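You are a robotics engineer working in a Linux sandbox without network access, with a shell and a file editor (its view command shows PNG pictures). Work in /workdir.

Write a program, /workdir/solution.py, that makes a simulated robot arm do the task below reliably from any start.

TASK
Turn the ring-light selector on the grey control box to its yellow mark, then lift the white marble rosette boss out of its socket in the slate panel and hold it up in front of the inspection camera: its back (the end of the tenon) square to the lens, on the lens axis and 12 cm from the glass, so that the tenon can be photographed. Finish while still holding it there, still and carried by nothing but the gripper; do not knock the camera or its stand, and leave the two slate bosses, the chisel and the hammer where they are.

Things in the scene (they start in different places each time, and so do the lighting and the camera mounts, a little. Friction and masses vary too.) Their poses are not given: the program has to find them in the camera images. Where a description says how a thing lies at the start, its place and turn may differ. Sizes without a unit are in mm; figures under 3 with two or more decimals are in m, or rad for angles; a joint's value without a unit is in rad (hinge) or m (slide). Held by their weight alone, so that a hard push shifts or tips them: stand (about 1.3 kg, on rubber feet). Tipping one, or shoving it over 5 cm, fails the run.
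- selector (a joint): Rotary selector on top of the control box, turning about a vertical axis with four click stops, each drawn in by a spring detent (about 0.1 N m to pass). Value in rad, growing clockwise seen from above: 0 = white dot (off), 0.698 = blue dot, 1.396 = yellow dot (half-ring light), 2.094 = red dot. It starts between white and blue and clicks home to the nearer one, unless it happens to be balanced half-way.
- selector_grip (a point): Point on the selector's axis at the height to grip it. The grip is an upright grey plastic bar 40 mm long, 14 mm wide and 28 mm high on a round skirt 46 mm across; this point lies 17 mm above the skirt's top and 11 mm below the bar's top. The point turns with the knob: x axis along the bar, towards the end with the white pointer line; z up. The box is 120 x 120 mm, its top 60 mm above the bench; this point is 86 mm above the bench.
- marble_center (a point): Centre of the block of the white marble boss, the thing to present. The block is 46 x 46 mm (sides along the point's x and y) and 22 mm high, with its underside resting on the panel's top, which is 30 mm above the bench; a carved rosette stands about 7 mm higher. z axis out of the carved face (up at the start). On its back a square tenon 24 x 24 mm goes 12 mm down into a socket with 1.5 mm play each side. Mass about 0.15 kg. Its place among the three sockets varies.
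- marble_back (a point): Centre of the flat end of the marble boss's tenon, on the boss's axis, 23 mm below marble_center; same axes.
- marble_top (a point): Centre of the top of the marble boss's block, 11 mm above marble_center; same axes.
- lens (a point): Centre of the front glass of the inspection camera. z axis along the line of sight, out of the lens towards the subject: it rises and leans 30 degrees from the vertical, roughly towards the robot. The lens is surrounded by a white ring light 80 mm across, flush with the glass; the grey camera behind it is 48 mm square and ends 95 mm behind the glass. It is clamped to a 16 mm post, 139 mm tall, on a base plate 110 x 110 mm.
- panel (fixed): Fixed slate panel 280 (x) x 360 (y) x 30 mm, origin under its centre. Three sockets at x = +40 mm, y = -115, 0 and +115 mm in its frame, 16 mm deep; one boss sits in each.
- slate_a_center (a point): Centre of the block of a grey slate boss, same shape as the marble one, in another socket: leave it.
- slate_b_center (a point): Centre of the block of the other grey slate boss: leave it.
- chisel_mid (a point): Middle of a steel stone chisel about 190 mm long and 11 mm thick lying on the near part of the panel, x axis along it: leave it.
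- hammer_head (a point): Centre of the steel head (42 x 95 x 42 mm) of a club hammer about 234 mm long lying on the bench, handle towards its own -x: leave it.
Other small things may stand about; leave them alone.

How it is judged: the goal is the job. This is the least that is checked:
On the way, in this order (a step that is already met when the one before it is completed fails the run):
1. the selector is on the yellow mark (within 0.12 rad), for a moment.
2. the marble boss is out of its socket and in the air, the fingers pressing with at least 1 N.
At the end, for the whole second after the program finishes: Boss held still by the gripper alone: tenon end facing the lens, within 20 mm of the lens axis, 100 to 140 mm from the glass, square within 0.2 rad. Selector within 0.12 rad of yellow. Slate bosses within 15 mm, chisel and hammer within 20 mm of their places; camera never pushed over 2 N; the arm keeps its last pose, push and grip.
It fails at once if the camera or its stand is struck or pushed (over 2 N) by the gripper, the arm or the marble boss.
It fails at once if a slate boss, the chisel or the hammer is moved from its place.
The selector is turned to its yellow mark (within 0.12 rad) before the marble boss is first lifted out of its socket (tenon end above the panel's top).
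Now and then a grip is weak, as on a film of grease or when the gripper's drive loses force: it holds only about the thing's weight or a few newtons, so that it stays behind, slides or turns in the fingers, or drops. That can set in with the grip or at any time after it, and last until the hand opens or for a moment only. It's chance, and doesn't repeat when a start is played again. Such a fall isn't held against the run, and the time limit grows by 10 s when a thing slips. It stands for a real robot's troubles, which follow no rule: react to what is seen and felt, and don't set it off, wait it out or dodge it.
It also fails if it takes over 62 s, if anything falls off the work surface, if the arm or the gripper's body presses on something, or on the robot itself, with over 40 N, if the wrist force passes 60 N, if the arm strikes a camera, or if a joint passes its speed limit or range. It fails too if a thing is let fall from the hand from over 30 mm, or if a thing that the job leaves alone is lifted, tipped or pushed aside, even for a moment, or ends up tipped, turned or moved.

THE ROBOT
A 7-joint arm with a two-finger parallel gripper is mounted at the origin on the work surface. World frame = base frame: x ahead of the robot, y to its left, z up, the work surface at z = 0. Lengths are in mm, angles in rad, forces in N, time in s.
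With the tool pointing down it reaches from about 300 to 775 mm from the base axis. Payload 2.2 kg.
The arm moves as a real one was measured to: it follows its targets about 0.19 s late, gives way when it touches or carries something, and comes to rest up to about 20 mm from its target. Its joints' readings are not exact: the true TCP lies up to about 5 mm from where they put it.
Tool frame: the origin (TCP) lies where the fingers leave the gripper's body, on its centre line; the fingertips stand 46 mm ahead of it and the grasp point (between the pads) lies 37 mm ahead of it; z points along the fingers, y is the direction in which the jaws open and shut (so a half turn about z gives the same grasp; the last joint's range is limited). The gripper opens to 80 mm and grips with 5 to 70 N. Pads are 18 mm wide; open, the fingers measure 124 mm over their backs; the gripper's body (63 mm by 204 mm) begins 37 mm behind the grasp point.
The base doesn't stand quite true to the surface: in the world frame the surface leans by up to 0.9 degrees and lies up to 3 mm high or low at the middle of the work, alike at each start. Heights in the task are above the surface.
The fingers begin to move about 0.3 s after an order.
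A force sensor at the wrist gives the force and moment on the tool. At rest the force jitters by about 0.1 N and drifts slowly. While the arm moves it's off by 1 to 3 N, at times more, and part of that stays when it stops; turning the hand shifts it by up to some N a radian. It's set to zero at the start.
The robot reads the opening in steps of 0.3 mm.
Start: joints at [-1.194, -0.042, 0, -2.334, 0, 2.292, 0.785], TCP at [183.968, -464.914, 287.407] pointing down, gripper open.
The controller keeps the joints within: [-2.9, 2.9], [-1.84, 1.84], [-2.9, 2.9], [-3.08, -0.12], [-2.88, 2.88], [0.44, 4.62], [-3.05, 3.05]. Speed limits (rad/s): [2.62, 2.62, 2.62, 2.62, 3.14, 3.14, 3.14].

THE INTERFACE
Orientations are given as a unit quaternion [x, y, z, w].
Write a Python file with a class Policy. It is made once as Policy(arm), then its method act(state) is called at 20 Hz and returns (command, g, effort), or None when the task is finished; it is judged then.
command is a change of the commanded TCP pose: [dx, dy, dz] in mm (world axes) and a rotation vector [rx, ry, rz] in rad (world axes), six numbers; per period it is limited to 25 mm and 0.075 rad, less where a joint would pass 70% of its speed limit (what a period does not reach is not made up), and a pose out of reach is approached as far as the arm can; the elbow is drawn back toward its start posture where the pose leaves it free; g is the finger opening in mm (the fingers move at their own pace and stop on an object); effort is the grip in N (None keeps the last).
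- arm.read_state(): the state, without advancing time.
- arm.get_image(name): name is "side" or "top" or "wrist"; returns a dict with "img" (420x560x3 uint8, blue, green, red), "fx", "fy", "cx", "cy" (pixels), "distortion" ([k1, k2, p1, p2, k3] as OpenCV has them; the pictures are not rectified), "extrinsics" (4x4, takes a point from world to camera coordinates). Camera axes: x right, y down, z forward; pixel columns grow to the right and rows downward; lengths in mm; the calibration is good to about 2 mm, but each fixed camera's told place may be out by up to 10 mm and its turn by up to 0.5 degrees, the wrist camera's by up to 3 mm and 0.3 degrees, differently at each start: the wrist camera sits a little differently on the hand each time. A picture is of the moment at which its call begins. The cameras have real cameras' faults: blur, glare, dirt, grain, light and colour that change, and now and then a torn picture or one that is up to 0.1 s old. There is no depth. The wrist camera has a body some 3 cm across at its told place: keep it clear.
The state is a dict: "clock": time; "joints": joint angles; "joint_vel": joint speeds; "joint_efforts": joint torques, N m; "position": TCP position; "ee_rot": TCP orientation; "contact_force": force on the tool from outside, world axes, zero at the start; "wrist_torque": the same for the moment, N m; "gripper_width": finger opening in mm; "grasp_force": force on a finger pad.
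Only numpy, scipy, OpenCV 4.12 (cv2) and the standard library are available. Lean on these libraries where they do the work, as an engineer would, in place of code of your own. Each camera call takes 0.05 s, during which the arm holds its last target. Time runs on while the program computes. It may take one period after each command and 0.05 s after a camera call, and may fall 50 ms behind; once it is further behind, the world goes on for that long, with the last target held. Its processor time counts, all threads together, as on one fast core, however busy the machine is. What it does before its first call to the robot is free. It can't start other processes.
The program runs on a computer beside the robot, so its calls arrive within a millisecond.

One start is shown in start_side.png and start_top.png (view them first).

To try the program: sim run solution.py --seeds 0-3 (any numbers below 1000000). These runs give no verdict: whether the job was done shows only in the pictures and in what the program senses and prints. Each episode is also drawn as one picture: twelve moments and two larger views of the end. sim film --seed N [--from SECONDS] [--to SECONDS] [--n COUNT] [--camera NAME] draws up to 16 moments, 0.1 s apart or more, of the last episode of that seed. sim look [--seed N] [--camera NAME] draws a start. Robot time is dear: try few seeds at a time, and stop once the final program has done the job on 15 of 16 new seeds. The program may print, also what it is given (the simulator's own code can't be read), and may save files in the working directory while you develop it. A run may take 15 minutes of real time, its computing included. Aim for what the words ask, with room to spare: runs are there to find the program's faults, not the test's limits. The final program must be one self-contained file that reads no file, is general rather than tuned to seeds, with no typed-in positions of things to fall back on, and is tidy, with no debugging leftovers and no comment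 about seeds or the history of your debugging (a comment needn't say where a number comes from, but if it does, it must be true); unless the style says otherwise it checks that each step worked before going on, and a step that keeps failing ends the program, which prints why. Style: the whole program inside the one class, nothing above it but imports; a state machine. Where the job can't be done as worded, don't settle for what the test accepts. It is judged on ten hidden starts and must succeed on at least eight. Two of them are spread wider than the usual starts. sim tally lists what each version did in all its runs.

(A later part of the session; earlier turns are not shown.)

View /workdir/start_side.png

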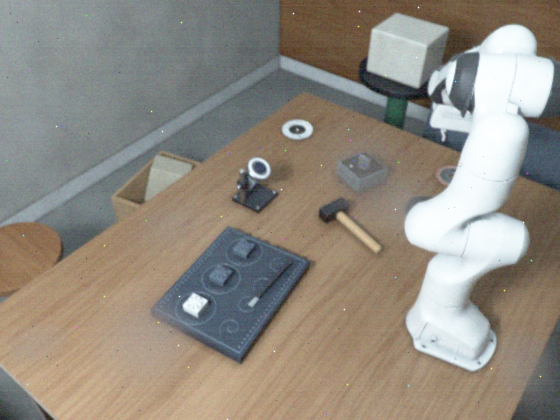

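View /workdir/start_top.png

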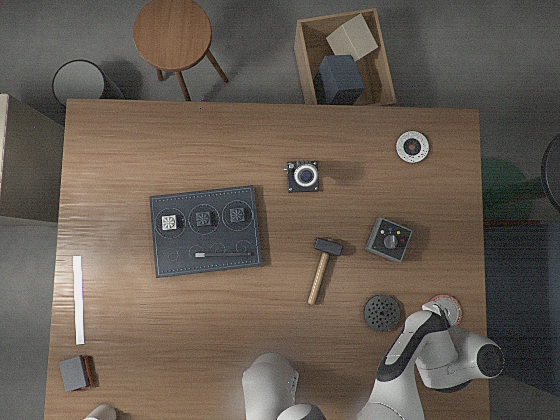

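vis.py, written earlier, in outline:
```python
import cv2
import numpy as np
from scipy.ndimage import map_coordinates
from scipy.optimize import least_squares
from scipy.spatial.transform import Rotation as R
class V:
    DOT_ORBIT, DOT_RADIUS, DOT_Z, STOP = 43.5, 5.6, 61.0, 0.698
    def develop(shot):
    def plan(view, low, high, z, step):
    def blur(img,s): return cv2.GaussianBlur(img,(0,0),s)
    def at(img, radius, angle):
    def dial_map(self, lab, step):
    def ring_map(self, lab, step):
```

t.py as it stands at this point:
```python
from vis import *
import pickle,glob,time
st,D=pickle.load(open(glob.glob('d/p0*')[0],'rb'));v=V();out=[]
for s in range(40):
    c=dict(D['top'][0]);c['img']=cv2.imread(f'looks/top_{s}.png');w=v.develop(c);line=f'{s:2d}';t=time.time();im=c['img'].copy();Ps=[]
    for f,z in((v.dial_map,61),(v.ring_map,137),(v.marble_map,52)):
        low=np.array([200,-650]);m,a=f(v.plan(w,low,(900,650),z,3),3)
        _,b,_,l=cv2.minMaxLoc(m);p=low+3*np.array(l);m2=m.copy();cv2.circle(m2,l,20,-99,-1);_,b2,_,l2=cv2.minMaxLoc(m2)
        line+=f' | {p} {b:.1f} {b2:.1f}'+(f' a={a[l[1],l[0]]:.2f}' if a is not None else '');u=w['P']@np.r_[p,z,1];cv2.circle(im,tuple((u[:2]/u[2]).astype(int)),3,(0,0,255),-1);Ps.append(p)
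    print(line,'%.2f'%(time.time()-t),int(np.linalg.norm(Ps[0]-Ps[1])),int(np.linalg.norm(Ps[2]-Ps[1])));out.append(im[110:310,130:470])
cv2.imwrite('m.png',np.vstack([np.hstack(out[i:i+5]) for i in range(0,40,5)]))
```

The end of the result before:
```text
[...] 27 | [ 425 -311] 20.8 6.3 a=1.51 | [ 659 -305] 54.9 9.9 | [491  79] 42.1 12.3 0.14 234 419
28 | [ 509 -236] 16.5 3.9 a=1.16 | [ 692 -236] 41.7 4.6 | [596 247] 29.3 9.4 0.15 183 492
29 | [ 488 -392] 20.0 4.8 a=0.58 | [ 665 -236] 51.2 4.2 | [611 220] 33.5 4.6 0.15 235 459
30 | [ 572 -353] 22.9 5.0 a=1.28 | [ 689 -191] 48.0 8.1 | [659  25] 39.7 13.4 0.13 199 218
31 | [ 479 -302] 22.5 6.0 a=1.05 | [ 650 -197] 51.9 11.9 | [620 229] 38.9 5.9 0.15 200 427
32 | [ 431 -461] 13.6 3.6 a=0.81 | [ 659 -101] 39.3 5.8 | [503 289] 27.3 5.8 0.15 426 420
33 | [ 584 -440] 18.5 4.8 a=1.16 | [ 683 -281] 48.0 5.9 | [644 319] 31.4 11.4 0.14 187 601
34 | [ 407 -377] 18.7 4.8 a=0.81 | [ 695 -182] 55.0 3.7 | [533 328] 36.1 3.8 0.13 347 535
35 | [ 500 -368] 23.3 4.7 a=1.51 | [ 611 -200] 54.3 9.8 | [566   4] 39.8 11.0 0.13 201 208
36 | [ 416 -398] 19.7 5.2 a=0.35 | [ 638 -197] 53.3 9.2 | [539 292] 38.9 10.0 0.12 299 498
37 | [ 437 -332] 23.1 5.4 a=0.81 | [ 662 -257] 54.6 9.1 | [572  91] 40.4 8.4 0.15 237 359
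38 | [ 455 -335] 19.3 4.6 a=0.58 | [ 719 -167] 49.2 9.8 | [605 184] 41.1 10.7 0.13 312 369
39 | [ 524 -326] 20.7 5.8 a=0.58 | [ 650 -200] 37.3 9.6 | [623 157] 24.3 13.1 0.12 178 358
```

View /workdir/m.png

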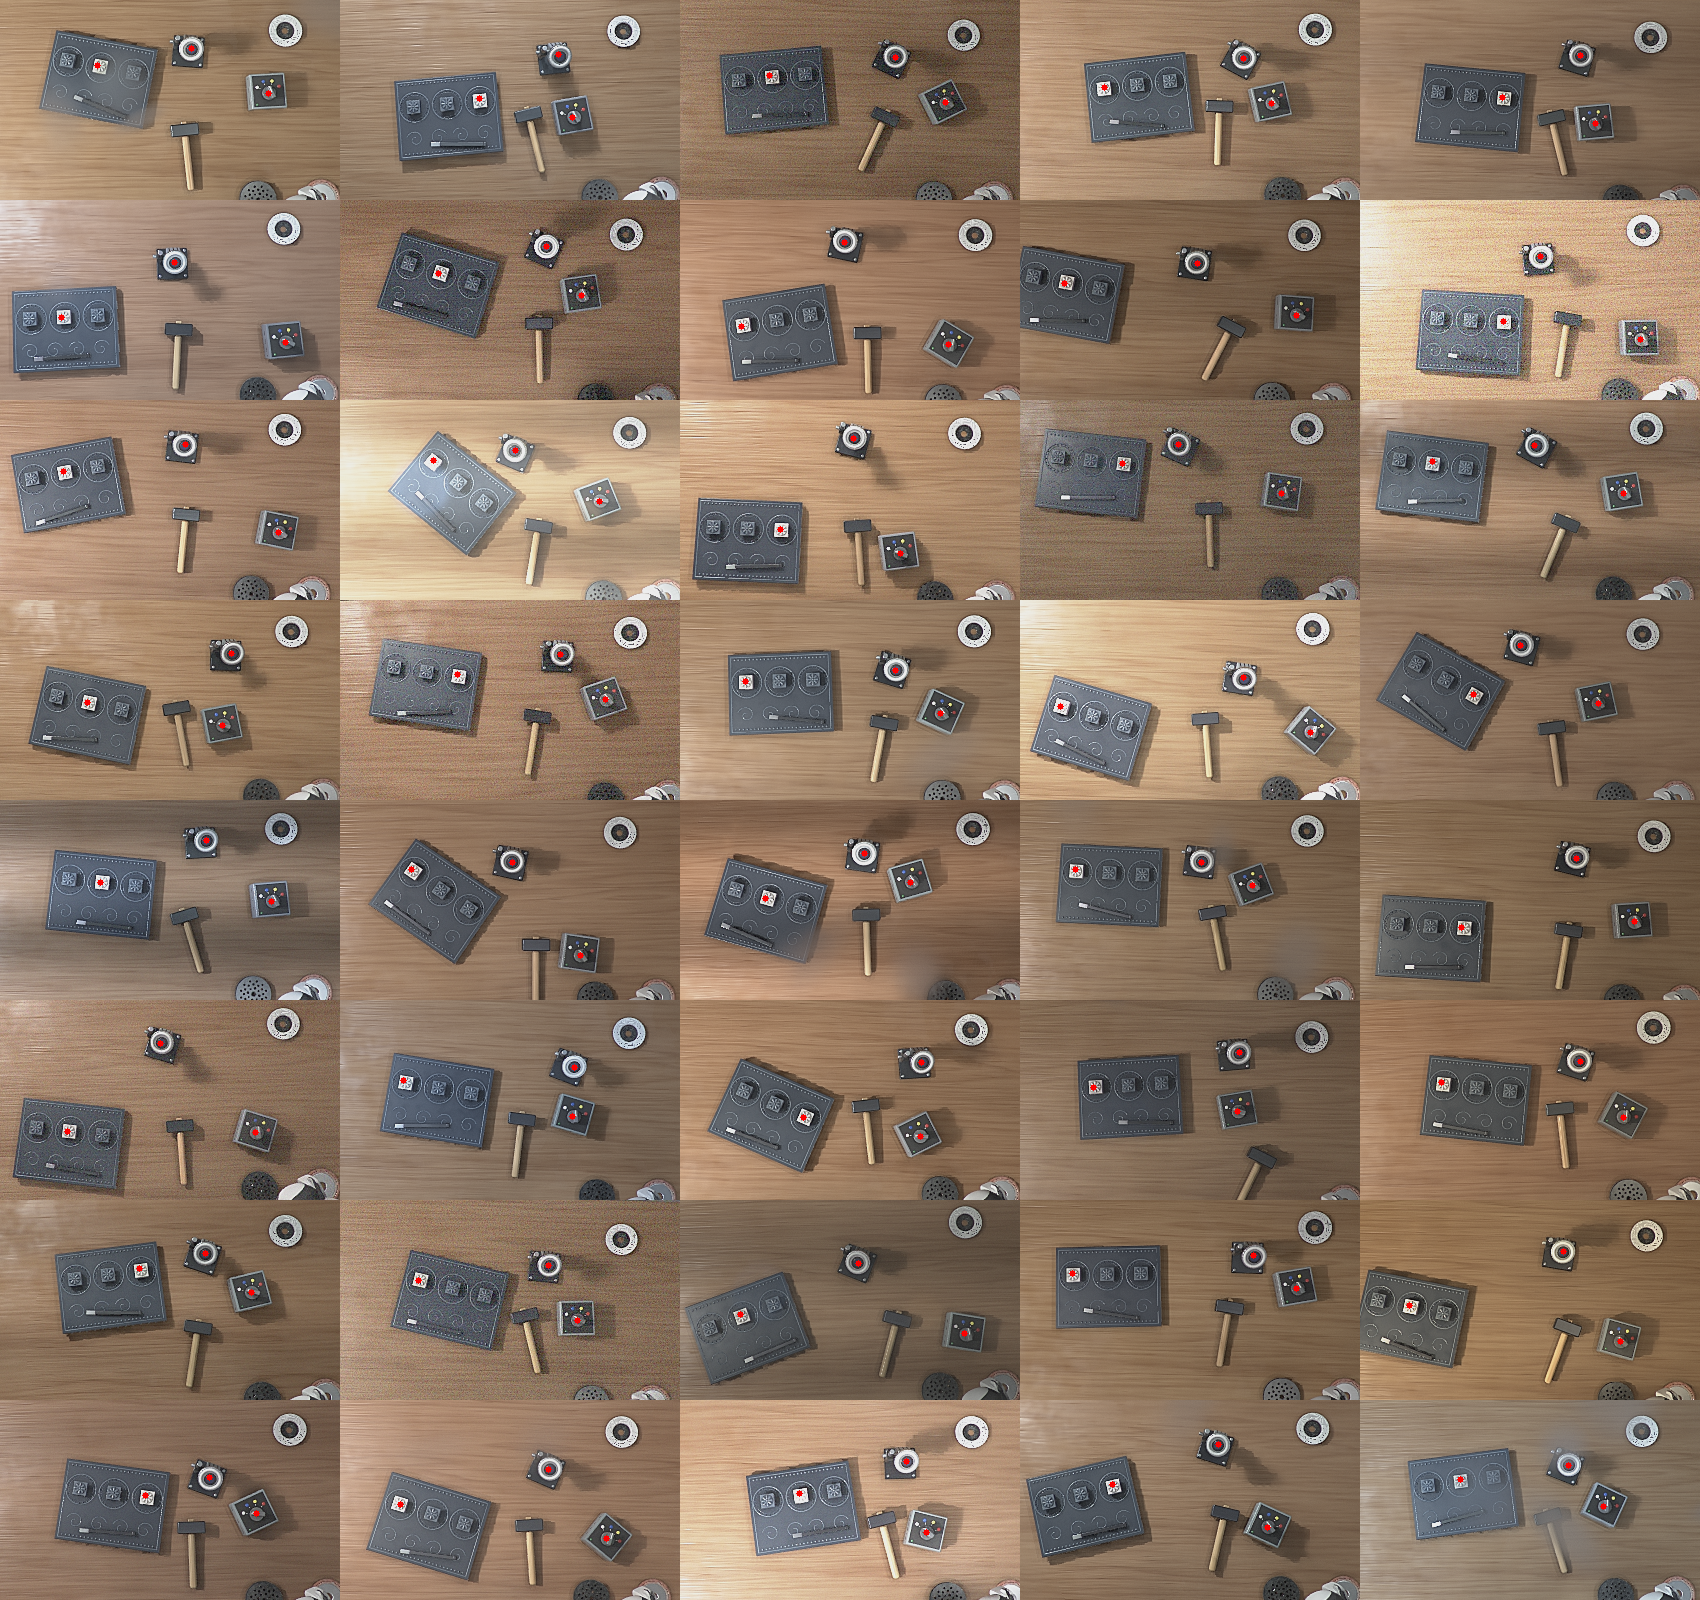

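```bash
cd /workdir; cat >> vis.py <<'E'
    @staticmethod
    def project(view, pts):
        h = pts @ view["P"][:, :3].T + view["P"][:, 3]
        return h[..., :2] / h[..., 2:]
    @staticmethod
    def sample(img, uv):
        return map_coordinates(img, [uv[..., 1], uv[..., 0]], order=1, cval=np.nan)
    @staticmethod
    def circle(centre, radius, n, inward=False):
        t = np.arange(n) * 2 * np.pi / n
        out = np.c_[np.cos(t), np.sin(t), np.zeros(n)]
        return np.stack([centre + radius * out, np.cross([0, 0, 1], out), -out if inward else out],1)
    def image_edges(self, view, edges, pos, rot):
        pts, along, out = (edges @ rot.T).transpose(1, 0, 2)
        uv = self.project(view, pts + pos)
        normal = (self.project(view, pts + pos + along) - uv) @ [[0, 1], [-1, 0]]
        normal /= np.linalg.norm(normal, axis=1, keepdims=True)
        side = np.sum(normal * (self.project(view, pts + pos + out) - uv), axis=1, keepdims=True)
        return uv, normal * np.where(side < 0, -1, 1)
    def fit(self, outlines, pose, x, spans, prior=None):
        for span in spans:
            steps = np.arange(-span, span + 0.1, 0.25)
            marks = []
            for view, img, edges in outlines(x):
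                uv, normal = self.image_edges(view, edges, *pose(x))
                line = uv[:, None] + steps[:, None] * normal[:, None]
                drop = self.sample(img, line - normal[:, None]) - self.sample(img, line + normal[:, None])
                drop = np.nan_to_num(drop)
                best = np.argmax(drop * (1 - .5*(steps / span) ** 2), axis=1)
                strength = drop[np.arange(len(best)), best]
                marks.append((view, edges[:, 0], uv + steps[best, None] * normal, normal, np.clip(strength / 10, 0, 1)))
            def miss(q):
                pos, rot = pose(q)
                return np.concatenate([np.sum((self.project(v, p @ rot.T + pos) - uv) * n, axis=1) for v, p, uv, n, _ in marks])
            weight = np.concatenate([m[-1] for m in marks])
            x = least_squares(lambda q: weight*miss(q), x, loss="cauchy", f_scale=span / 6, x_scale='jac', max_nfev=15).x
        return x, np.mean((np.abs(miss(x)) < 1.0) & (weight > 0.3)), marks, miss(x)
E
cat > t.py <<'E'
from vis import *
import pickle,glob,time
np.set_printoptions(precision=3,suppress=True)
L,P=pickle.load(open('d/p1.pkl','rb'));v=V();C=[p[1] for p in P[2:]];W=[v.develop(c) for c in C]
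Rz=lambda a:R.from_euler('z',a).as_matrix()
lp=lambda x:(x[:3],R.from_euler('yz',[x[4] if len(x)>4 else v.LEAN,x[3]]).as_matrix())
# radial profiles on lens plane
x=np.array([698.2,-148.1,138.1,np.pi-.1])
def show(w,x,h=50,s=.2):
    p,r=lp(x);g=np.arange(-h,h,s);a,b=np.meshgrid(g,g,indexing='ij');u=v.project(w,np.stack([a,b,0*a],-1)@r.T+p).astype('f4')
    return (cv2.cvtColor(cv2.remap(w['lab'],u,None,cv2.INTER_CUBIC),cv2.COLOR_Lab2BGR)*255).clip(0,255).astype('u1')
out=[]
for name,rad,inw,im in(('glass',14,0,lambda w:-2*w['lab'][...,2]),('rim',20,1,lambda w:w['lab'][...,0]),('ring',40,0,lambda w:w['lab'][...,0]-1.5*np.hypot(w['lab'][...,1],w['lab'][...,2]))):
  for r_ in (rad-.5,rad,rad+.5,rad+1):
    for ids in([4,5,6],[4],[5],[6]):
        y,q,m,e=v.fit(lambda x:[(W[i],im(W[i]),v.circle(0,r_,48,inw)) for i in ids],lp,x,[5,3,2]);print(name,r_,ids,y,round(q,2),e.std().round(2))
cv2.imwrite('m.png',np.hstack([show(W[i],x) for i in(4,5,6)]))
dots=lambda ro:np.concatenate([v.circle(np.array([ro*np.cos(k*.698),-ro*np.sin(k*.698),0]),5.6,16) for k in range(4)])
for i in range(3):
    w=W[i];y,q,m,e=v.fit(lambda x:[(w,w['lab'][...,0]+np.hypot(w['lab'][...,1],w['lab'][...,2]),dots(43.5))],lambda x:(x[:3],Rz(x[3])),np.array([563,-415,64,1.1]),[5,3,2]);print(y,q,e.mean(),e.std())
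E
python3 t.py
```

View /workdir/m.png

```text
glass 13.5 [4, 5, 6] [ 697.457 -147.551  141.777    2.921] 0.43 0.76
glass 13.5 [4] [ 701.959 -150.368  162.031    3.013] 1.0 0.15
glass 13.5 [5] [ 695.761 -148.097  148.516    3.148] 0.71 0.44
glass 13.5 [6] [ 698.578 -148.15   139.183    2.824] 0.52 0.8
glass 14 [4, 5, 6] [ 697.704 -147.929  139.464    3.002] 0.58 0.65
glass 14 [4] [ 700.522 -149.872  154.567    2.996] 1.0 0.17
glass 14 [5] [ 697.976 -147.828  141.055    3.098] 0.73 0.45
glass 14 [6] [ 698.188 -147.694  139.06     2.858] 0.62 0.65
glass 14.5 [4, 5, 6] [ 697.704 -147.355  139.361    3.008] 0.81 0.72
glass 14.5 [4] [ 699.032 -149.41   146.822    2.989] 1.0 0.17
glass 14.5 [5] [ 696.33  -147.677  144.587    3.054] 1.0 0.15
glass 14.5 [6] [ 696.359 -146.199  142.397    2.959] 1.0 0.15
glass 15 [4, 5, 6] [ 698.004 -147.382  138.349    3.097] 0.83 0.76
glass 15 [4] [ 697.497 -148.941  138.919    2.997] 1.0 0.17
glass 15 [5] [ 698.998 -147.025  136.197    2.976] 1.0 0.13
glass 15 [6] [ 698.695 -147.851  136.047    3.034] 1.0 0.15
rim 19.5 [4, 5, 6] [ 698.041 -147.8    138.815    2.945] 0.79 0.77
rim 19.5 [4] [ 701.061 -150.136  151.381    3.009] 0.92 0.49
rim 19.5 [5] [ 697.403 -147.999  142.       3.14 ] 1.0 0.19
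rim 19.5 [6] [ 695.926 -145.874  144.024    2.984] 1.0 0.18
rim 20 [4, 5, 6] [ 698.436 -147.636  137.487    2.982] 0.79 0.82
rim 20 [4] [ 700.199 -149.927  146.529    3.012] 0.94 0.49
rim 20 [5] [ 698.197 -147.795  139.116    3.074] 1.0 0.15
rim 20 [6] [ 697.965 -147.344  138.48     3.008] 1.0 0.15
rim 20.5 [4, 5, 6] [ 698.936 -148.09   136.15     3.106] 0.83 0.72
rim 20.5 [4] [ 699.035 -149.571  140.476    3.015] 0.96 0.48
rim 20.5 [5] [ 700.234 -147.326  132.748    3.051] 1.0 0.16
rim 20.5 [6] [ 700.256 -148.969  132.256    2.992] 1.0 0.16
rim 21 [4, 5, 6] [ 698.822 -148.154  136.412    3.229] 0.83 0.9
rim 21 [4] [ 697.863 -149.103  134.305    3.003] 0.96 0.48
rim 21 [5] [ 702.324 -146.832  126.088    3.051] 1.0 0.17
rim 21 [6] [ 702.461 -150.516  126.29     2.991] 1.0 0.17
ring 39.5 [4, 5, 6] [ 700.156 -147.6    134.691    3.044] 0.85 0.69
ring 39.5 [4] [ 699.718 -148.899  133.877    3.061] 0.88 0.62
ring 39.5 [5] [ 700.359 -147.529  134.915    3.06 ] 1.0 0.25
ring 39.5 [6] [ 700.222 -147.538  134.009    2.988] 1.0 0.26
ring 40 [4, 5, 6] [ 700.463 -147.634  133.395    3.03 ] 0.84 0.72
ring 40 [4] [ 699.229 -149.068  132.66     3.019] 0.92 0.5
ring 40 [5] [ 701.353 -147.297  131.64     3.066] 1.0 0.25
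ring 40 [6] [ 701.386 -148.333  130.876    2.984] 1.0 0.27
ring 40.5 [4, 5, 6] [ 700.349 -147.579  132.585    2.992] 0.69 0.83
ring 40.5 [4] [ 698.667 -148.914  129.611    3.022] 0.92 0.5
ring 40.5 [5] [ 702.54  -147.04   128.082    3.055] 1.0 0.24
ring 40.5 [6] [ 702.537 -149.144  127.796    2.989] 1.0 0.26
ring 41 [4, 5, 6] [ 700.257 -147.44   132.276    2.923] 0.56 0.94
ring 41 [4] [ 698.141 -148.7    126.733    3.019] 0.92 0.5
ring 41 [5] [ 703.531 -146.866  124.908    3.08 ] 1.0 0.32
ring 41 [6] [ 703.801 -149.743  124.674    2.964] 1.0 0.33
[ 562.857 -414.411   66.236    1.08 ] 1.0 -0.06679386424016803 0.17143962272057633
[ 562.951 -414.354   66.934    1.081] 1.0 -0.0996383612973879 0.21106374620828156
[ 563.465 -416.141   67.392    1.081] 1.0 -0.07709749969236866 0.28127870592735565
```

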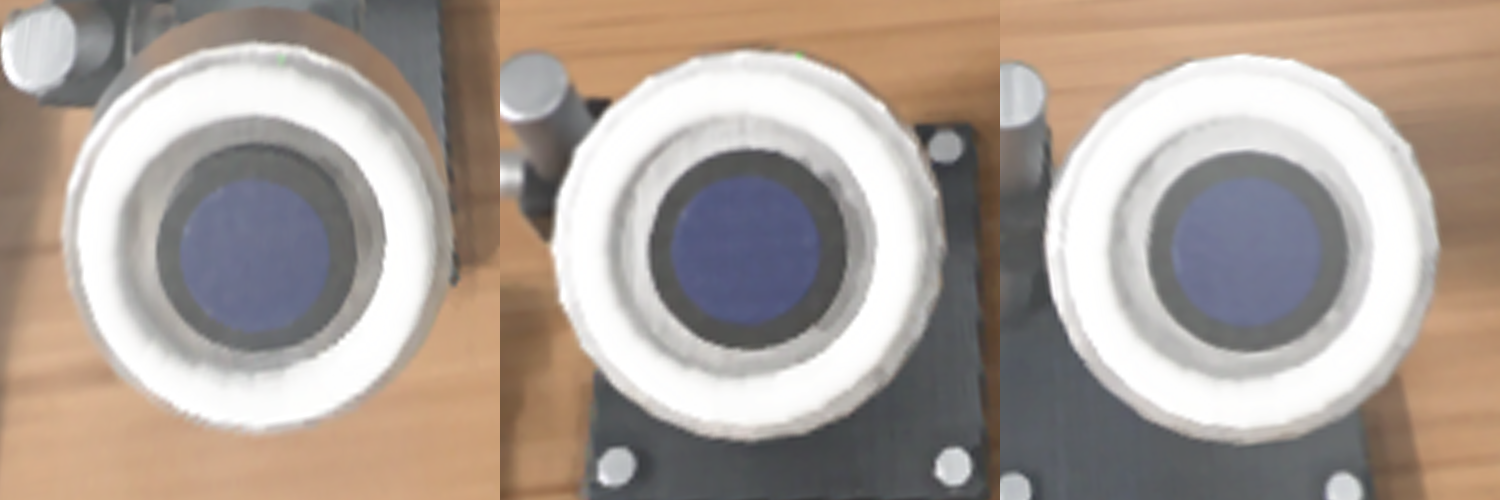

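```bash
cd /workdir; cat > solution.py <<'E'
import itertools

import cv2
import numpy as np
from scipy.ndimage import map_coordinates
from scipy.optimize import least_squares
from scipy.spatial.transform import Rotation


class Policy:
    """Turns the selector to yellow, then presents the marble boss to the inspection camera.

    A state machine: each state is a generator that yields once per control period and returns
    the name of the next state. A pose is a (position, rotation matrix) pair; mm, rad, N, s.
    """

    # Hand
    GRASP_POINT, FINGERTIP, FULL_OPEN = 37.0, 46.0, 80.0
    TRAVEL_Z = 255.0
    # Selector
    STOP, YELLOW = 0.698, 1.396
    DOT_ORBIT, DOT_RADIUS, DOT_Z = 43.5, 5.6, 61.0
    GRIP_ABOVE_DOTS, POINTER_ABOVE_DOTS = 25.0, 36.5
    # Inspection camera
    LENS_Z, LEAN, STAND_OFF = 137.0, np.radians(30), 120.0
    # Boss, about the centre of its block
    BLOCK = np.array([[-23.0, -23, -11], [23, 23, 11]])
    TENON = np.array([[-12.0, -12, -23], [12, 12, -11]])
    BACK = np.array([0.0, 0, -23])
    PANEL_Z = 30.0
    # Area of the bench that is searched
    BENCH = np.array([[200.0, -650], [900, 650]])
    MAX_FAILURES = 4
    UP = np.array([0.0, 0, 1])

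    def __init__(self, arm):
        self.arm = arm
        self.states = {
            "survey": self.survey,
            "read_selector": self.read_selector,
            "turn_selector": self.turn_selector,
            "measure_lens": self.measure_lens,
            "measure_boss": self.measure_boss,
            "grasp": self.grasp,
            "lift": self.lift,
            "present": self.present,
        }
        self.machine = self.run()
        self.failures = {}
        self.goal = self.sent = None
        self.trim = np.zeros(6)
        self.opening, self.effort = self.FULL_OPEN, 30.0
        self.lens = self.boss = self.held = None

    def act(self, state):
        self.now = state
        self.tcp = np.array(state["position"]), Rotation.from_quat(state["ee_rot"]).as_matrix()
        if self.goal is None:
            self.goal = self.sent = self.tcp
        if next(self.machine, "over") == "over":
            return None
        step = self.difference(self.shifted(self.goal, self.trim), self.sent)
        step[:3] /= max(1, np.linalg.norm(step[:3]) / 24)
        step[3:] /= max(1, np.linalg.norm(step[3:]) / 0.07)
        self.sent = self.shifted(self.sent, step)
        return step, self.opening, self.effort

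    def run(self):
        name = "survey"
        while name in self.states:
            self.say(name)
            name = yield from self.states[name]()
        self.say(name)

    def say(self, text):
        print(f"{self.now['clock']:5.1f} s  {text}")

    def retry(self, why, state):
        """Goes on with `state`, or ends the program if the same thing keeps failing."""
        self.failures[why] = self.failures.get(why, 0) + 1
        if self.failures[why] >= self.MAX_FAILURES:
            return f"giving up: {why}"
        self.say(why)
        return state

    # ------------------------------------------------------------------ states

    def survey(self):
        """Finds the selector, the lens and the marble boss roughly in the top camera."""
        views = []
        for _ in range(3):
            views.append(self.look("top"))
            yield
        self.overview = dict(views[0], lab=np.median([v["lab"] for v in views], axis=0))
        dial, dial_score = self.find_dial(self.overview, self.BENCH, 3)
        ring, ring_score = self.find_ring(self.overview, self.BENCH, 3)
        self.spots = self.find_white_blocks(self.overview, self.BENCH, 3)
        if dial_score < 8 or ring_score < 15 or not self.spots:
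            return self.retry("the top camera does not show the box, the lens and the boss", "survey")
        self.dial, self.ring = dial, ring
        self.lens = self.lens_pose(np.r_[ring, self.azimuth(-ring)])
        self.turned = False
        self.bar = self.STOP
        return "read_selector"

    def read_selector(self):
        """Measures the dial and its pointer from above."""
        centre = self.dial[:3]
        tries = self.failures.get("cannot read the selector", 0)
        yaw = self.dial[3] - self.bar + 0.5 * (-1) ** tries * np.ceil(tries / 2)
        yield from self.travel((centre + [0, 0, 135], self.down(yaw)))
        self.opening = self.FULL_OPEN
        yield from self.settle(6)
        if not (yield from self.repeat(self.measure_dial)):
            return self.retry("cannot read the selector", "read_selector")
        self.say(f"selector at {self.bar:.2f} rad")
        if abs(self.bar - self.YELLOW) < 0.08:
            return "measure_lens"
        if self.turned:
            return self.retry("the selector is not on yellow", "turn_selector")
        return "turn_selector"

    def turn_selector(self):
        """Grips the bar, across it or end to end as the stand allows, and turns it to yellow."""
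        def hand(bar, quarter, above=0.0):
            height = self.GRIP_ABOVE_DOTS + self.GRASP_POINT + above
            return self.dial[:3] + height * self.UP, self.down(self.dial[3] - bar + quarter * np.pi / 2)

        def room(quarter):
            sweep = [hand(bar, quarter) for bar in np.linspace(self.bar, self.YELLOW, 6)]
            return min(min(self.clearance(p), 18) if self.wrist_allows(p) else -100 for p in sweep)

        quarter = max((0, 1, -1), key=room)
        if room(quarter) < 4:
            return "giving up: no room for the hand between the selector and the camera"
        width = 40 if quarter else 14
        self.opening = width + 26
        yield from self.move(hand(self.bar, quarter, 36))
        yield from self.settle(1.5)
        self.measure_dial()
        if not (yield from self.descend(hand(self.bar, quarter))):
            return self.retry("the fingers hit something above the selector", "read_selector")
        gripped = yield from self.close(width, 30)
        if gripped:
            yield from self.move(hand(self.YELLOW, quarter), pace=0.5)
            yield from self.settle(np.inf, 0.02)
            self.turned = True
            self.bar = self.YELLOW
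        yield from self.release(width + 26)
        if not gripped:
            return self.retry("no grip on the selector", "read_selector")
        return "read_selector"

    def measure_lens(self):
        """Measures the lens from several places until two measurements agree."""
        centre = self.lens[0]
        yaw = self.azimuth(centre)
        found = []
        for ahead, left in ((-45, -25), (-45, 70), (-90, 20), (-20, 25), (-70, -60)):
            place = centre + self.turn(yaw) @ [ahead, left, 0]
            yield from self.travel((np.r_[place[:2], centre[2] + 150], self.down(yaw)))
            yield from self.settle(np.inf)
            fit = yield from self.repeat(lambda: self.fit_lens(self.look("wrist")))
            if fit is None:
                continue
            for other in found:
                swing = self.wrap(other[3] - fit[3])
                if np.linalg.norm(other[:3] - fit[:3]) < 8 and abs(swing) < 0.12:
                    self.lens = self.lens_pose(np.r_[(other[:3] + fit[:3]) / 2, fit[3] + swing / 2])
                    return "measure_boss"
            found.append(fit)
        return "giving up: cannot measure the lens"

    def measure_boss(self):
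        """Measures the boss in its socket, trying the top camera's candidates in turn."""
        tries = self.failures.get("cannot see the boss", 0)
        spot = self.spots[tries // 2 % len(self.spots)]
        yaw = self.azimuth(spot) + 0.8 * (tries % 2)
        place = spot + self.turn(yaw) @ [-25, 20, 0]
        yield from self.travel((np.r_[place[:2], 215], self.down(yaw)))
        yield from self.settle(np.inf)
        self.boss = yield from self.repeat(lambda: self.fit_seated_boss(self.look("wrist"), spot))
        if self.boss is None:
            return self.retry("cannot see the boss", "measure_boss")
        return "grasp"

    def grasp(self):
        """Takes the boss by two opposite sides of its block."""
        hand = self.choose_grasp()
        if hand is None:
            return "giving up: no room for the hand at the boss"
        self.opening = 72
        yield from self.move((hand[0] - 45 * hand[1][:, 2], hand[1]))
        yield from self.settle(1.5)
        closer = self.refit_boss([self.look("wrist")], self.boss)
        if closer is not None:
            hand = hand[0] + closer[0] - self.boss[0], closer[1] @ self.boss[1].T @ hand[1]
            self.boss = closer
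        if not (yield from self.descend(hand)):
            return self.retry("the fingers hit something above the boss", "measure_boss")
        if not (yield from self.close(46, 40)):
            yield from self.release(72)
            return self.retry("no grip on the boss", "measure_boss")
        self.held = self.relative(self.tcp, self.boss)
        self.held = self.fit_held_boss() or self.held
        return "lift"

    def lift(self):
        yield from self.move((self.goal[0] + 25 * self.UP, self.goal[1]), pace=0.2)
        yield from self.wait(0.3)
        self.fit_held_boss()
        yield from self.move((np.r_[self.goal[0][:2], self.TRAVEL_Z], self.goal[1]), pace=0.6)
        self.fit_held_boss()
        return "present"

    def present(self):
        yield from self.move(self.presenting_pose(), pace=0.6)
        yield from self.settle(1.5)
        self.fit_held_boss()
        self.fit_lens(self.look("wrist"))
        yield from self.wait(0.5)
        return "done"

    # ---------------------------------------------------------------- planning

    def choose_grasp(self):
        centre, axes = self.boss
        best, best_cost = None, np.inf
        for jaw in (axes[:, 0], axes[:, 1], -axes[:, 0], -axes[:, 1]):
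            rot = self.down(self.azimuth(jaw) + np.pi / 2)
            hand = centre + (self.GRASP_POINT + 1) * self.UP, rot
            room = self.clearance(hand)
            cost = abs(self.wrist_turn(hand)) + max(0, 30 - room) / 5
            if room > 8 and self.wrist_allows(hand) and cost < best_cost:
                best, best_cost = hand, cost
        return best

    def presenting_pose(self):
        """The hand pose that puts the tenon before the lens with the least bent wrist."""
        centre, axes = self.lens
        hands = []
        for roll in np.radians(np.arange(0, 360, 5)):
            boss = centre + (self.STAND_OFF - self.BACK[2]) * axes[:, 2], axes @ self.turn(roll)
            rot = boss[1] @ self.held[1].T
            hands.append((boss[0] - rot @ self.held[0], rot))
        return min(hands, key=lambda h: 5 * h[1][2, 2] + abs(self.wrist_turn(h)))

    def clearance(self, hand):
        """Least distance from the gripper and the wrist camera to the inspection camera and its post."""
        centre, axes = self.lens
        level = self.turn(self.azimuth(axes[:, 2]))
        ring = np.concatenate([self.circle([0, 0, z], 40, 24)[:, 0] for z in (0, -18)])
        body = np.array(list(itertools.product((-24, 0, 24), (-24, 0, 24), (-35, -65, -95))))
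        post = np.concatenate([self.circle([-43, -42, z], 16, 8)[:, 0] for z in range(-120, 10, 25)])
        points = (centre + np.r_[np.r_[ring, body] @ axes.T, post @ level.T] - hand[0]) @ hand[1]
        boxes = np.array([[[-32, -102, -90], [32, 102, 0]], [[-12, -62, 0], [12, 62, 46]],
                          [[0, 4, -67], [102, 44, -27]], [[-55, -55, -250], [55, 55, -90]]])
        return min(np.linalg.norm(points - np.clip(points, *box), axis=1).min() for box in boxes)

    def wrist_turn(self, hand):
        """Yaw of the hand from pointing its x axis away from the base, within the last joint's range."""
        return self.wrap(self.split(hand[1])[0] - self.azimuth(hand[0]) - np.pi / 4) + np.pi / 4

    def wrist_allows(self, hand):
        return abs(self.wrist_turn(hand) - np.pi / 4) < 2.75

    # ------------------------------------------------------------------ motion

    def wait(self, seconds):
        until = self.now["clock"] + seconds - 0.01
        while self.now["clock"] < until:
            yield

    def repeat(self, measure):
        """Gives a measurement a second picture if the first is of no use."""
        result = measure()
        if result is None:
            yield
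            result = measure()
        return result

    def move(self, pose, pace=1.0):
        """Moves the goal smoothly along a straight line, turning the way the wrist allows."""
        ends = np.array([np.r_[p[0], self.azimuth(p[0]) + self.wrist_turn(p), self.split(p[1])[1]]
                         for p in (self.goal, pose)])
        way = ends[1] - ends[0]
        effort = max(np.linalg.norm(way[:3]) / 18, np.linalg.norm(way[3:]) / 0.062) / pace
        count = int(max(1.57 * effort, 4 * np.sqrt(effort), 1))
        for share in (1 - np.cos(np.linspace(0, np.pi, count + 1)[1:])) / 2:
            at = ends[0] + share * way
            self.goal = at[:3], Rotation.from_rotvec(at[4:]).as_matrix() @ self.down(at[3])
            yield

    def travel(self, pose):
        """Moves to a pose, by way of the travel height unless it lies straight above or below."""
        start = self.goal[0]
        if np.linalg.norm(pose[0][:2] - start[:2]) < 40:
            if start[2] < pose[0][2] - 50:
                yield from self.move((start + 45 * self.UP, self.goal[1]))
        elif start[2] < self.TRAVEL_Z - 10:
            yield from self.move((np.r_[start[:2], self.TRAVEL_Z], self.goal[1]))
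        if np.linalg.norm(pose[0][:2] - start[:2]) >= 40 and pose[0][2] < self.TRAVEL_Z:
            yield from self.move((np.r_[pose[0][:2], self.TRAVEL_Z], pose[1]))
        yield from self.move(pose)

    def settle(self, mm, rad=0.02, timeout=2.0):
        """Trims the target until the arm rests at the goal; an infinite `mm` leaves the position be."""
        yield from self.wait(0.35)
        until = self.now["clock"] + timeout
        while self.now["clock"] < until:
            error = self.difference(self.goal, self.tcp)
            near = np.linalg.norm(error[:3]) < mm, np.linalg.norm(error[3:]) < rad
            if all(near) and np.abs(self.now["joint_vel"]).max() < 0.025:
                return True
            gain = np.repeat([0.13 if np.isfinite(mm) else 0, 0.13], 3)
            limit = np.repeat([40, 0.25], 3)
            self.trim = np.clip(self.trim + gain * error, -limit, limit)
            yield
        return False

    def descend(self, pose):
        """Brings the open fingers round a thing; backs off and is False if they land on something."""
        start = self.goal
        free = np.array(self.now["contact_force"])
        for _ in itertools.chain(self.move(pose, pace=0.25), self.settle(1.2, timeout=1.2)):
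            if (free - self.now["contact_force"]) @ pose[1][:, 2] > 7:
                short = (pose[0] - self.tcp[0]) @ pose[1][:, 2]
                if short > 6:
                    yield from self.move(start)
                    return False
                self.goal = pose[0] - (short + 2) * pose[1][:, 2], pose[1]
                yield from self.wait(0.4)
                break
            yield
        return True

    def close(self, width, effort):
        """Closes the fingers; True if they press firmly on something of that width."""
        self.opening, self.effort = 0.0, effort
        yield from self.wait(0.4)
        widths = []
        while len(widths) < 30 and not (len(widths) > 4 and np.ptp(widths[-4:]) < 0.4
                                        and self.now["grasp_force"] > effort / 2):
            widths.append(self.now["gripper_width"])
            yield
        return abs(self.now["gripper_width"] - width) < 4 and self.now["grasp_force"] > effort / 2

    def release(self, opening):
        self.opening = opening
        until = self.now["clock"] + 1.5
        while self.now["gripper_width"] < opening - 8 and self.now["clock"] < until:
            yield

    # ------------------------------------------------------------------- poses

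    @staticmethod
    def wrap(angle):
        return (angle + np.pi) % (2 * np.pi) - np.pi

    @staticmethod
    def azimuth(vector):
        return np.arctan2(vector[1], vector[0])

    @staticmethod
    def turn(angle, axis="z"):
        return Rotation.from_euler(axis, angle).as_matrix()

    def down(self, yaw):
        return self.turn(yaw) @ np.diag([1.0, -1, -1])

    def split(self, rot):
        """A hand orientation as a yaw followed by a swing (rotation vector) out of the vertical."""
        swing = Rotation.align_vectors(rot[:, 2], -self.UP)[0]
        return self.azimuth(swing.inv().apply(rot[:, 0])), swing.as_rotvec()

    @staticmethod
    def difference(a, b):
        return np.r_[a[0] - b[0], Rotation.from_matrix(a[1] @ b[1].T).as_rotvec()]

    @staticmethod
    def shifted(pose, step):
        return pose[0] + step[:3], Rotation.from_rotvec(step[3:]).as_matrix() @ pose[1]

    @staticmethod
    def relative(frame, pose):
        return frame[1].T @ (pose[0] - frame[0]), frame[1].T @ pose[1]

    def lens_pose(self, x):
        return x[:3], self.turn(x[3]) @ self.turn(self.LEAN, "y")

    # ---------------------------------------------------------------- pictures

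    def look(self, name):
        """A rectified Lab picture with its projection matrix and its camera's place."""
        state = self.arm.read_state()
        shot = self.arm.get_image(name)
        k = np.array([[shot["fx"], 0, shot["cx"]], [0, shot["fy"], shot["cy"]], [0, 0, 1]])
        img = cv2.undistort(cv2.medianBlur(shot["img"], 3), k, np.asarray(shot["distortion"]))
        extrinsics = np.asarray(shot["extrinsics"])
        return {"lab": cv2.cvtColor(img.astype(np.float32) / 255, cv2.COLOR_BGR2Lab),
                "P": k @ extrinsics[:3], "eye": np.linalg.inv(extrinsics)[:3, 3],
                "tcp": (np.array(state["position"]), Rotation.from_quat(state["ee_rot"]).as_matrix())}

    @staticmethod
    def project(view, points):
        h = points @ view["P"][:, :3].T + view["P"][:, 3]
        return h[..., :2] / h[..., 2:]

    @staticmethod
    def sample(img, uv):
        return map_coordinates(img, [uv[..., 1], uv[..., 0]], order=1, cval=np.nan)

    @staticmethod
    def plan(view, area, z, step):
        """The picture laid onto the level plane at height z: columns along x, rows along y."""
        to_world = np.array([[step, 0, area[0, 0]], [0, step, area[0, 1]], [0, 0, z], [0, 0, 1]])
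        size = tuple(int(n) for n in (area[1] - area[0]) / step)
        return cv2.warpPerspective(view["lab"], view["P"] @ to_world, size, borderMode=cv2.BORDER_REPLICATE,
                                   flags=cv2.INTER_LINEAR | cv2.WARP_INVERSE_MAP)

    @staticmethod
    def around(point, reach):
        return np.array([point[:2] - reach, point[:2] + reach])

    @staticmethod
    def blur(img, sigma):
        return cv2.GaussianBlur(img, (0, 0), sigma)

    @staticmethod
    def beside(img, radius, angle):
        """For each pixel, the value found `radius` away in the direction `angle`."""
        shift = np.float32([[1, 0, radius * np.cos(angle)], [0, 1, radius * np.sin(angle)]])
        return cv2.warpAffine(img, shift, img.shape[::-1], borderMode=cv2.BORDER_REPLICATE,
                              flags=cv2.INTER_LINEAR | cv2.WARP_INVERSE_MAP)

    @staticmethod
    def whiteness(view):
        """High on the white marble, low both on the dark slate and on the coloured wood."""
        light, a, b = cv2.split(view["lab"])
        return light - 1.5 * np.hypot(a + 1, b - 4)

    # ----------------------------------------------------------- rough finding

    def find_dial(self, view, area, step):
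        """[x, y, z, direction of the white dot] of the best white-blue-yellow-red arc, and its score."""
        lab = self.plan(view, area, self.DOT_Z, step)
        light, a, b = cv2.split(self.blur(lab, 2.5 / step) - self.blur(lab, 9 / step))
        dots = [np.sqrt(np.clip(d, 0, None)) for d in (light, -b, b, a)]
        turns = np.arange(54) * self.STOP / 6
        scores = np.array([np.prod([self.beside(dot, self.DOT_ORBIT / step, t - k * self.STOP)
                                    for k, dot in enumerate(dots)], axis=0) for t in turns])
        t, row, col = np.unravel_index(scores.argmax(), scores.shape)
        return np.r_[area[0] + step * np.array([col, row]), self.DOT_Z, turns[t]], np.sqrt(scores.max())

    def find_ring(self, view, area, step):
        """Centre of the best white ring of the ring light's size round a dark blue core, and its score."""
        lab = self.plan(view, area, self.LENS_Z, step)
        light, core = self.blur(lab[..., 0], 2.5 / step), self.blur(lab, 7 / step)
        turns = np.arange(12) * np.pi / 6
        ring = np.array([np.max([self.beside(light, r / step, t) for r in (23, 27, 31, 35)], axis=0) for t in turns])
        outside = np.array([self.beside(light, 47 / step, t) for t in turns])
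        score = np.minimum(np.sort(ring, axis=0)[1] - core[..., 0], np.median(ring - outside, axis=0))
        _, best, _, where = cv2.minMaxLoc(score - core[..., 2] / 2)
        return np.r_[area[0] + step * np.array(where), self.LENS_Z], best

    def find_white_blocks(self, view, area, step):
        """The two likeliest places of a boss-sized white patch with slate all round it."""
        z = self.PANEL_Z + 22
        lab = self.plan(view, area, z, step)
        light, _, b = cv2.split(self.blur(lab, 4 / step))
        rim = [self.beside(light + np.abs(b + 5), 48 / step, t) for t in np.arange(12) * np.pi / 6]
        score = self.blur(lab[..., 0], 9 / step) - np.sort(rim, axis=0)[-2]
        spots = []
        for _ in range(2):
            _, best, _, where = cv2.minMaxLoc(score)
            if best > 3:
                spots.append(np.r_[area[0] + step * np.array(where), z])
            cv2.circle(score, where, int(60 / step), 0, -1)
        return spots

    # ------------------------------------------------------------ edge fitting
    # An outline is an array of edge samples, each [point, tangent, direction to the darker side].

    def circle(self, centre, radius, count, dark_inside=False):
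        angles = np.arange(count) * 2 * np.pi / count
        out = np.c_[np.cos(angles), np.sin(angles), np.zeros(count)]
        return np.stack([centre + radius * out, np.cross(self.UP, out), -out if dark_inside else out], axis=1)

    def boss_outline(self, view, pose):
        """The silhouette of block and tenon as that view sees it."""
        eye = pose[1].T @ (view["eye"] - pose[0])
        rosette = np.r_[self.circle([0, 0, 13], 20, 12)[:, 0], self.circle([0, 0, 18], 12, 8)[:, 0]]
        solids = [np.array(list(itertools.product(*box.T))) for box in (self.BLOCK, self.TENON)] + [rosette]
        hulls = [cv2.convexHull(self.project(view, s @ pose[1].T + pose[0]).astype(np.float32)) for s in solids]
        samples, unit = [], np.eye(3)
        for part, box in enumerate((self.BLOCK, self.TENON)):
            for (i, j, k), m, n in itertools.product(((0, 1, 2), (1, 2, 0), (2, 0, 1)), (0, 1), (0, 1)):
                if ((eye[j] > box[m, j]) == m) == ((eye[k] > box[n, k]) == n):
                    continue
                for along in np.arange(box[0, i] + 3, box[1, i] - 2, 4):
                    point = along * unit[i] + box[m, j] * unit[j] + box[n, k] * unit[k]
                    uv = self.project(view, pose[1] @ point + pose[0])
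                    if all(cv2.pointPolygonTest(h, uv, True) < -1 for o, h in enumerate(hulls) if o != part):
                        samples.append([point, unit[i], (2 * m - 1) * unit[j] + (2 * n - 1) * unit[k]])
        return np.array(samples)

    def trace(self, view, outline, pose):
        """Pixel positions and outward unit normals of an outline."""
        points, along, out = (outline @ pose[1].T).transpose(1, 0, 2)
        points = points + pose[0]
        uv = self.project(view, points)
        normal = (self.project(view, points + along) - uv) @ [[0, 1], [-1, 0]]
        normal /= np.linalg.norm(normal, axis=1, keepdims=True) + 1e-9
        side = np.sum(normal * (self.project(view, points + out) - uv), axis=1, keepdims=True)
        return uv, normal * np.where(side < 0, -1, 1)

    def contrast(self, img, uv, normal):
        return np.nan_to_num(self.sample(img, uv - normal) - self.sample(img, uv + normal))

    def fit_edges(self, outlines, pose_of, x, spans):
        """Fits the parameters x so that the outlines lie on edges, searching ever fewer pixels wide.

        `outlines(pose)` lists (view, image, outline). Returns x and the share of samples on an edge.
        """
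        for span in spans:
            steps = np.linspace(-span, span, 8 * span + 1)
            marks, weights = [], []
            for view, img, outline in outlines(pose_of(x)):
                uv, normal = self.trace(view, outline, pose_of(x))
                drop = self.contrast(img, uv[:, None] + steps[:, None] * normal[:, None], normal[:, None])
                best = np.argmax(drop * (1 - 0.5 * (steps / span) ** 2), axis=1)
                marks.append((view, outline[:, 0], uv + steps[best, None] * normal, normal))
                weights.append(np.clip(drop[np.arange(len(best)), best] / 10, 0, 1))
            weight = np.concatenate(weights)

            def miss(q):
                pos, rot = pose_of(q)
                return np.concatenate([np.sum((self.project(v, p @ rot.T + pos) - at) * n, axis=1)
                                       for v, p, at, n in marks])

            x = least_squares(lambda q: weight * miss(q), x, loss="cauchy", f_scale=max(span / 6, 0.5),
                              x_scale="jac", max_nfev=12, ftol=1e-4).x
        return x, np.mean((np.abs(miss(x)) < 1.2) & (weight > 0.3))

    def measure_dial(self):
        """Updates the dial's pose and the selector's value from one wrist picture; None if it fails."""
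        view = self.look("wrist")
        start, score = self.find_dial(view, self.around(self.dial, 90), 1.5)
        light, a, b = cv2.split(view["lab"])
        dots = np.concatenate([self.circle(self.turn(-k * self.STOP) @ [self.DOT_ORBIT, 0, 0], self.DOT_RADIUS, 16)
                               for k in range(4)])
        outlines = [(view, light + np.hypot(a, b), dots)]
        dial, quality = self.fit_edges(lambda _: outlines, lambda x: (x[:3], self.turn(x[3])), start, (9, 5, 2))
        if score < 8 or quality < 0.7 or abs(dial[2] - self.DOT_Z) > 18:
            return None
        bars, offsets = np.arange(-0.3, 2.4, 0.01), np.arange(-1.5, 1.6, 0.5)
        angle, offset, along, across = np.meshgrid(dial[3] - bars, offsets, np.arange(3, 18), (-3, -0.8, 0.8, 3),
                                                   indexing="ij")
        flat = (along + 1j * (offset + across)) * np.exp(1j * angle)
        points = dial[:3] + np.stack([flat.real, flat.imag, np.full(flat.shape, self.POINTER_ABOVE_DOTS)], axis=-1)
        line = np.nan_to_num(self.sample(light, self.project(view, points)))
        stripe = line[..., 1:3].mean(axis=-1) - line[..., ::3].max(axis=-1)
        stripe = np.sqrt(np.clip(stripe, 0, None)).mean(axis=-1).max(axis=-1) ** 2
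        if stripe.max() < 5:
            return None
        near = (stripe > 0.9 * stripe.max()) & (np.abs(bars - bars[stripe.argmax()]) < 0.2)
        self.dial, self.bar = dial, bars[near].mean()
        return True

    def fit_lens(self, view):
        """[x, y, z, azimuth] of the lens from its glass, its black rim and the ring light; or None."""
        centre, _ = self.find_ring(view, self.around(self.lens[0], 90), 1.5)
        outlines = [(view, -2 * view["lab"][..., 2], self.circle([0, 0, 0], 15, 48)),
                    (view, view["lab"][..., 0], self.circle([0, 0, -1], 20.2, 32, dark_inside=True)),
                    (view, self.whiteness(view), self.circle([0, 0, -4], 39.6, 32))]
        heading = self.azimuth(self.lens[1][:, 2])
        fits = [self.fit_edges(lambda _: outlines, self.lens_pose, np.r_[centre, heading + swing], (7, 4, 2))
                for swing in (0, -0.5, 0.5)]
        x, quality = max(fits, key=lambda fit: fit[1])
        return x if quality > 0.65 and abs(x[2] - self.LENS_Z) < 20 else None

    def fit_seated_boss(self, view, spot):
        """Pose of the upright boss near a spot on the panel, or None."""
        spots = self.find_white_blocks(view, self.around(spot, 80), 2)
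        centre = (spots[0] if spots else spot) - 11 * self.UP
        img = self.whiteness(view)
        shifts = np.array([[x, y, 0] for x in range(-12, 13) for y in range(-12, 13)])
        pixels = self.project(view, centre + shifts) - self.project(view, centre)
        starts = []
        for yaw in np.radians(np.arange(0, 90, 6)):
            pose = centre, self.turn(yaw)
            uv, normal = self.trace(view, self.boss_outline(view, pose), pose)
            score = np.clip(self.contrast(img, uv + pixels[:, None], 2 * normal), 0, 40).mean(axis=1)
            starts.append((score.max(), (centre + shifts[score.argmax()], pose[1])))
        return self.refit_boss([view], max(starts, key=lambda s: s[0])[1])

    def refit_boss(self, views, pose):
        """Refines the place and the yaw of a resting boss; None if the outline does not fit."""
        images = [self.whiteness(view) for view in views]

        def pose_of(x):
            return pose[0] + x[:3], self.turn(x[3]) @ pose[1]

        x, quality = self.fit_edges(lambda p: [(v, i, self.boss_outline(v, p)) for v, i in zip(views, images)],
                                    pose_of, np.zeros(4), (7, 4, 2))
        return pose_of(x) if quality > 0.6 and np.linalg.norm(x[:3]) < 15 else None

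    def fit_held_boss(self):
        self.look("wrist")
        return None
E
cat > devtail.py <<'E'

import pickle, time, os
_Base = Policy
class Policy(_Base):
    def __init__(s, arm):
        s.log=[]; s.pics=[]; s.msgs=[]
        outer=s
        class A:
            def read_state(_): return arm.read_state()
            def get_image(_,n):
                st=arm.read_state(); c=arm.get_image(n); outer.pics.append((n,st,c,outer.msgs[-1][1] if outer.msgs else '',outer.held,outer.boss,outer.lens)); return c
        super().__init__(A()); np.set_printoptions(precision=2,suppress=True,linewidth=200)
    def say(s,t): s.msgs.append((s.now['clock'],t)); super().say(t)
    def fit_edges(s,*a,**k):
        x,q=super().fit_edges(*a,**k)
        if VERB: print('        fit %.2f'%s.now['clock'],x,round(q,2))
        return x,q
    def settle(s,*a,**k):
        t=s.now['clock']; r=yield from super().settle(*a,**k)
        if VERB: print('        settle',round(s.now['clock']-t,2),r,s.trim,s.now['joints'])
        return r
    def act(s,st):
        try: r=super().act(st)
        except Exception:
            import traceback; traceback.print_exc(); r=None
        r=hook(s,st,r)
        s.log.append((st,s.goal,s.trim.copy(),s.opening))
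        if r is None or (st['clock']>61 and len(s.log)%20==0):
            if not hasattr(s,'fn'): s.fn=f'd/r_{int(getattr(s,"ring",[0,0])[0])}_{int(getattr(s,"ring",[0,0])[1])}_{int(time.time())%100000}.pkl'
            pickle.dump((s.log,s.pics,s.msgs),open(s.fn,'wb'))
            if r is None: print('saved',s.fn)
        return r
def hook(s,st,r): return r
VERB=True
E
cat solution.py devtail.py > dev.py; sim run dev.py --seeds 1
```

```text
seed 1: ran (23.72 s, 0.23 s of it while the program computed)
  peaks (forces smoothed over 0.04 s; joint_speed as a share of its limit): {'wrist_N': 8.81, 'joint_speed': 0.36}
  printed:
      0.0 s  survey
      0.4 s  read_selector
            settle 2.35 False [-1.58  1.24  6.83 -0.   -0.01  0.02] [-0.62  0.24  0.1  -2.23 -0.05  2.48 -0.17]
            fit 5.33 [ 481.17 -291.28   64.17    1.19] 1.0
      5.3 s  selector at 0.70 rad
      5.3 s  turn_selector
            settle 2.35 False [ 3.89 -1.64  2.96 -0.   -0.01  0.01] [-0.59  0.36  0.05 -2.17 -0.03  2.53 -0.23]
            fit 7.97 [ 481.23 -290.92   64.41    1.18] 1.0
            settle 0.35 True [ 3.89 -1.64  2.96 -0.   -0.01  0.01] [-0.58  0.43  0.04 -2.17 -0.03  2.6  -0.23]
            settle 1.15 True [ 3.89 -1.64  2.96 -0.    0.   -0.02] [-0.47  0.43 -0.07 -2.17  0.07  2.61  0.41]
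     13.3 s  read_selector
            settle 0.8 True [-3.32  1.82  3.94  0.    0.02 -0.01] [-0.48  0.29 -0.06 -2.16  0.03  2.45  0.43]
            fit 14.57 [ 482.54 -289.06   63.44    1.18] 1.0
     14.6 s  selector at 1.39 rad
     14.6 s  measure_lens
            settle 0.45 True [-3.32  1.82  3.94 -0.    0.02 -0.02] [-0.36  0.4   0.02 -1.73  0.    2.13  0.75]
            fit 16.07 [ 672.93 -240.22  143.2     2.87] 0.21
            fit 16.07 [ 675.39 -238.31  146.49    2.37] 0.13
            fit 16.07 [ 675.28 -243.5   159.9     3.17] 0.18
            fit 16.18 [ 672.9  -240.01  142.74    2.88] 0.2
            fit 16.18 [ 673.23 -241.28  145.96    2.89] 0.22
            fit 16.18 [ 675.29 -243.43  159.55    3.15] 0.17
            settle 0.55 True [-3.32  1.82  3.94 -0.    0.02 -0.02] [-0.23  0.41  0.04 -1.71 -0.01  2.12  0.91]
            fit 17.23 [ 678.75 -242.31  144.51    3.15] 0.15
            fit 17.23 [ 680.11 -241.76  139.65    2.16] 0.14
            fit 17.23 [ 680.67 -242.4   147.1     3.4 ] 0.16
            fit 17.32 [ 675.45 -237.7   133.25    3.03] 0.18
            fit 17.32 [ 676.5  -232.    145.1     2.21] 0.17
            fit 17.32 [ 675.89 -232.57  145.67    3.14] 0.12
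            settle 1.15 True [-3.32  1.82  3.94  0.   -0.02  0.02] [-0.28  0.29  0.01 -1.89 -0.01  2.19  0.82]
            fit 18.88 [ 730.46 -210.41  173.73    2.94] 0.02
            fit 18.88 [ 732.04 -211.39  174.58    2.13] 0.02
            fit 18.88 [ 727.16 -211.79  188.97    3.12] 0.01
            fit 18.98 [ 731.52 -218.22  170.28    2.91] 0.01
            fit 18.98 [ 722.75 -214.74  222.74    2.64] 0.01
            fit 18.98 [ 727.77 -207.65  181.24    2.99] 0.02
            settle 1.15 True [-3.32  1.82  3.94  0.02  0.01  0.01] [-0.28  0.47  0.01 -1.61 -0.    2.08  0.82]
            fit 20.52 [ 674.68 -236.25  129.48    2.99] 0.22
            fit 20.52 [ 680.54 -232.98  149.96    1.96] 0.17
            fit 20.52 [ 676.11 -237.35  133.09    3.12] 0.14
            fit 20.62 [ 674.74 -236.31  129.49    3.02] 0.18
            fit 20.62 [ 679.5  -233.9   149.69    2.07] 0.15
            fit 20.62 [ 675.78 -240.98  131.27    3.33] 0.18
            settle 1.15 True [-3.32  1.82  3.94  0.01 -0.02  0.01] [-0.39  0.36 -0.02 -1.79  0.01  2.15  0.68]
            fit 22.27 [ 681.96 -229.32  124.43    3.  ] 0.17
            fit 22.27 [ 681.66 -229.57  127.12    2.6 ] 0.13
            fit 22.27 [ 681.95 -232.11  140.18    3.05] 0.12
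            fit 22.38 [ 682.02 -229.47  124.37    3.03] 0.2
            fit 22.38 [ 682.99 -228.07  122.81    2.68] 0.17
            fit 22.38 [ 682.48 -231.63  139.32    2.95] 0.11
     22.4 s  giving up: cannot measure the lens
    saved d/r_674_-215_21847.pkl
seed 1 drawn, picture: /workdir/pics/film_3_1.png
1 run
```

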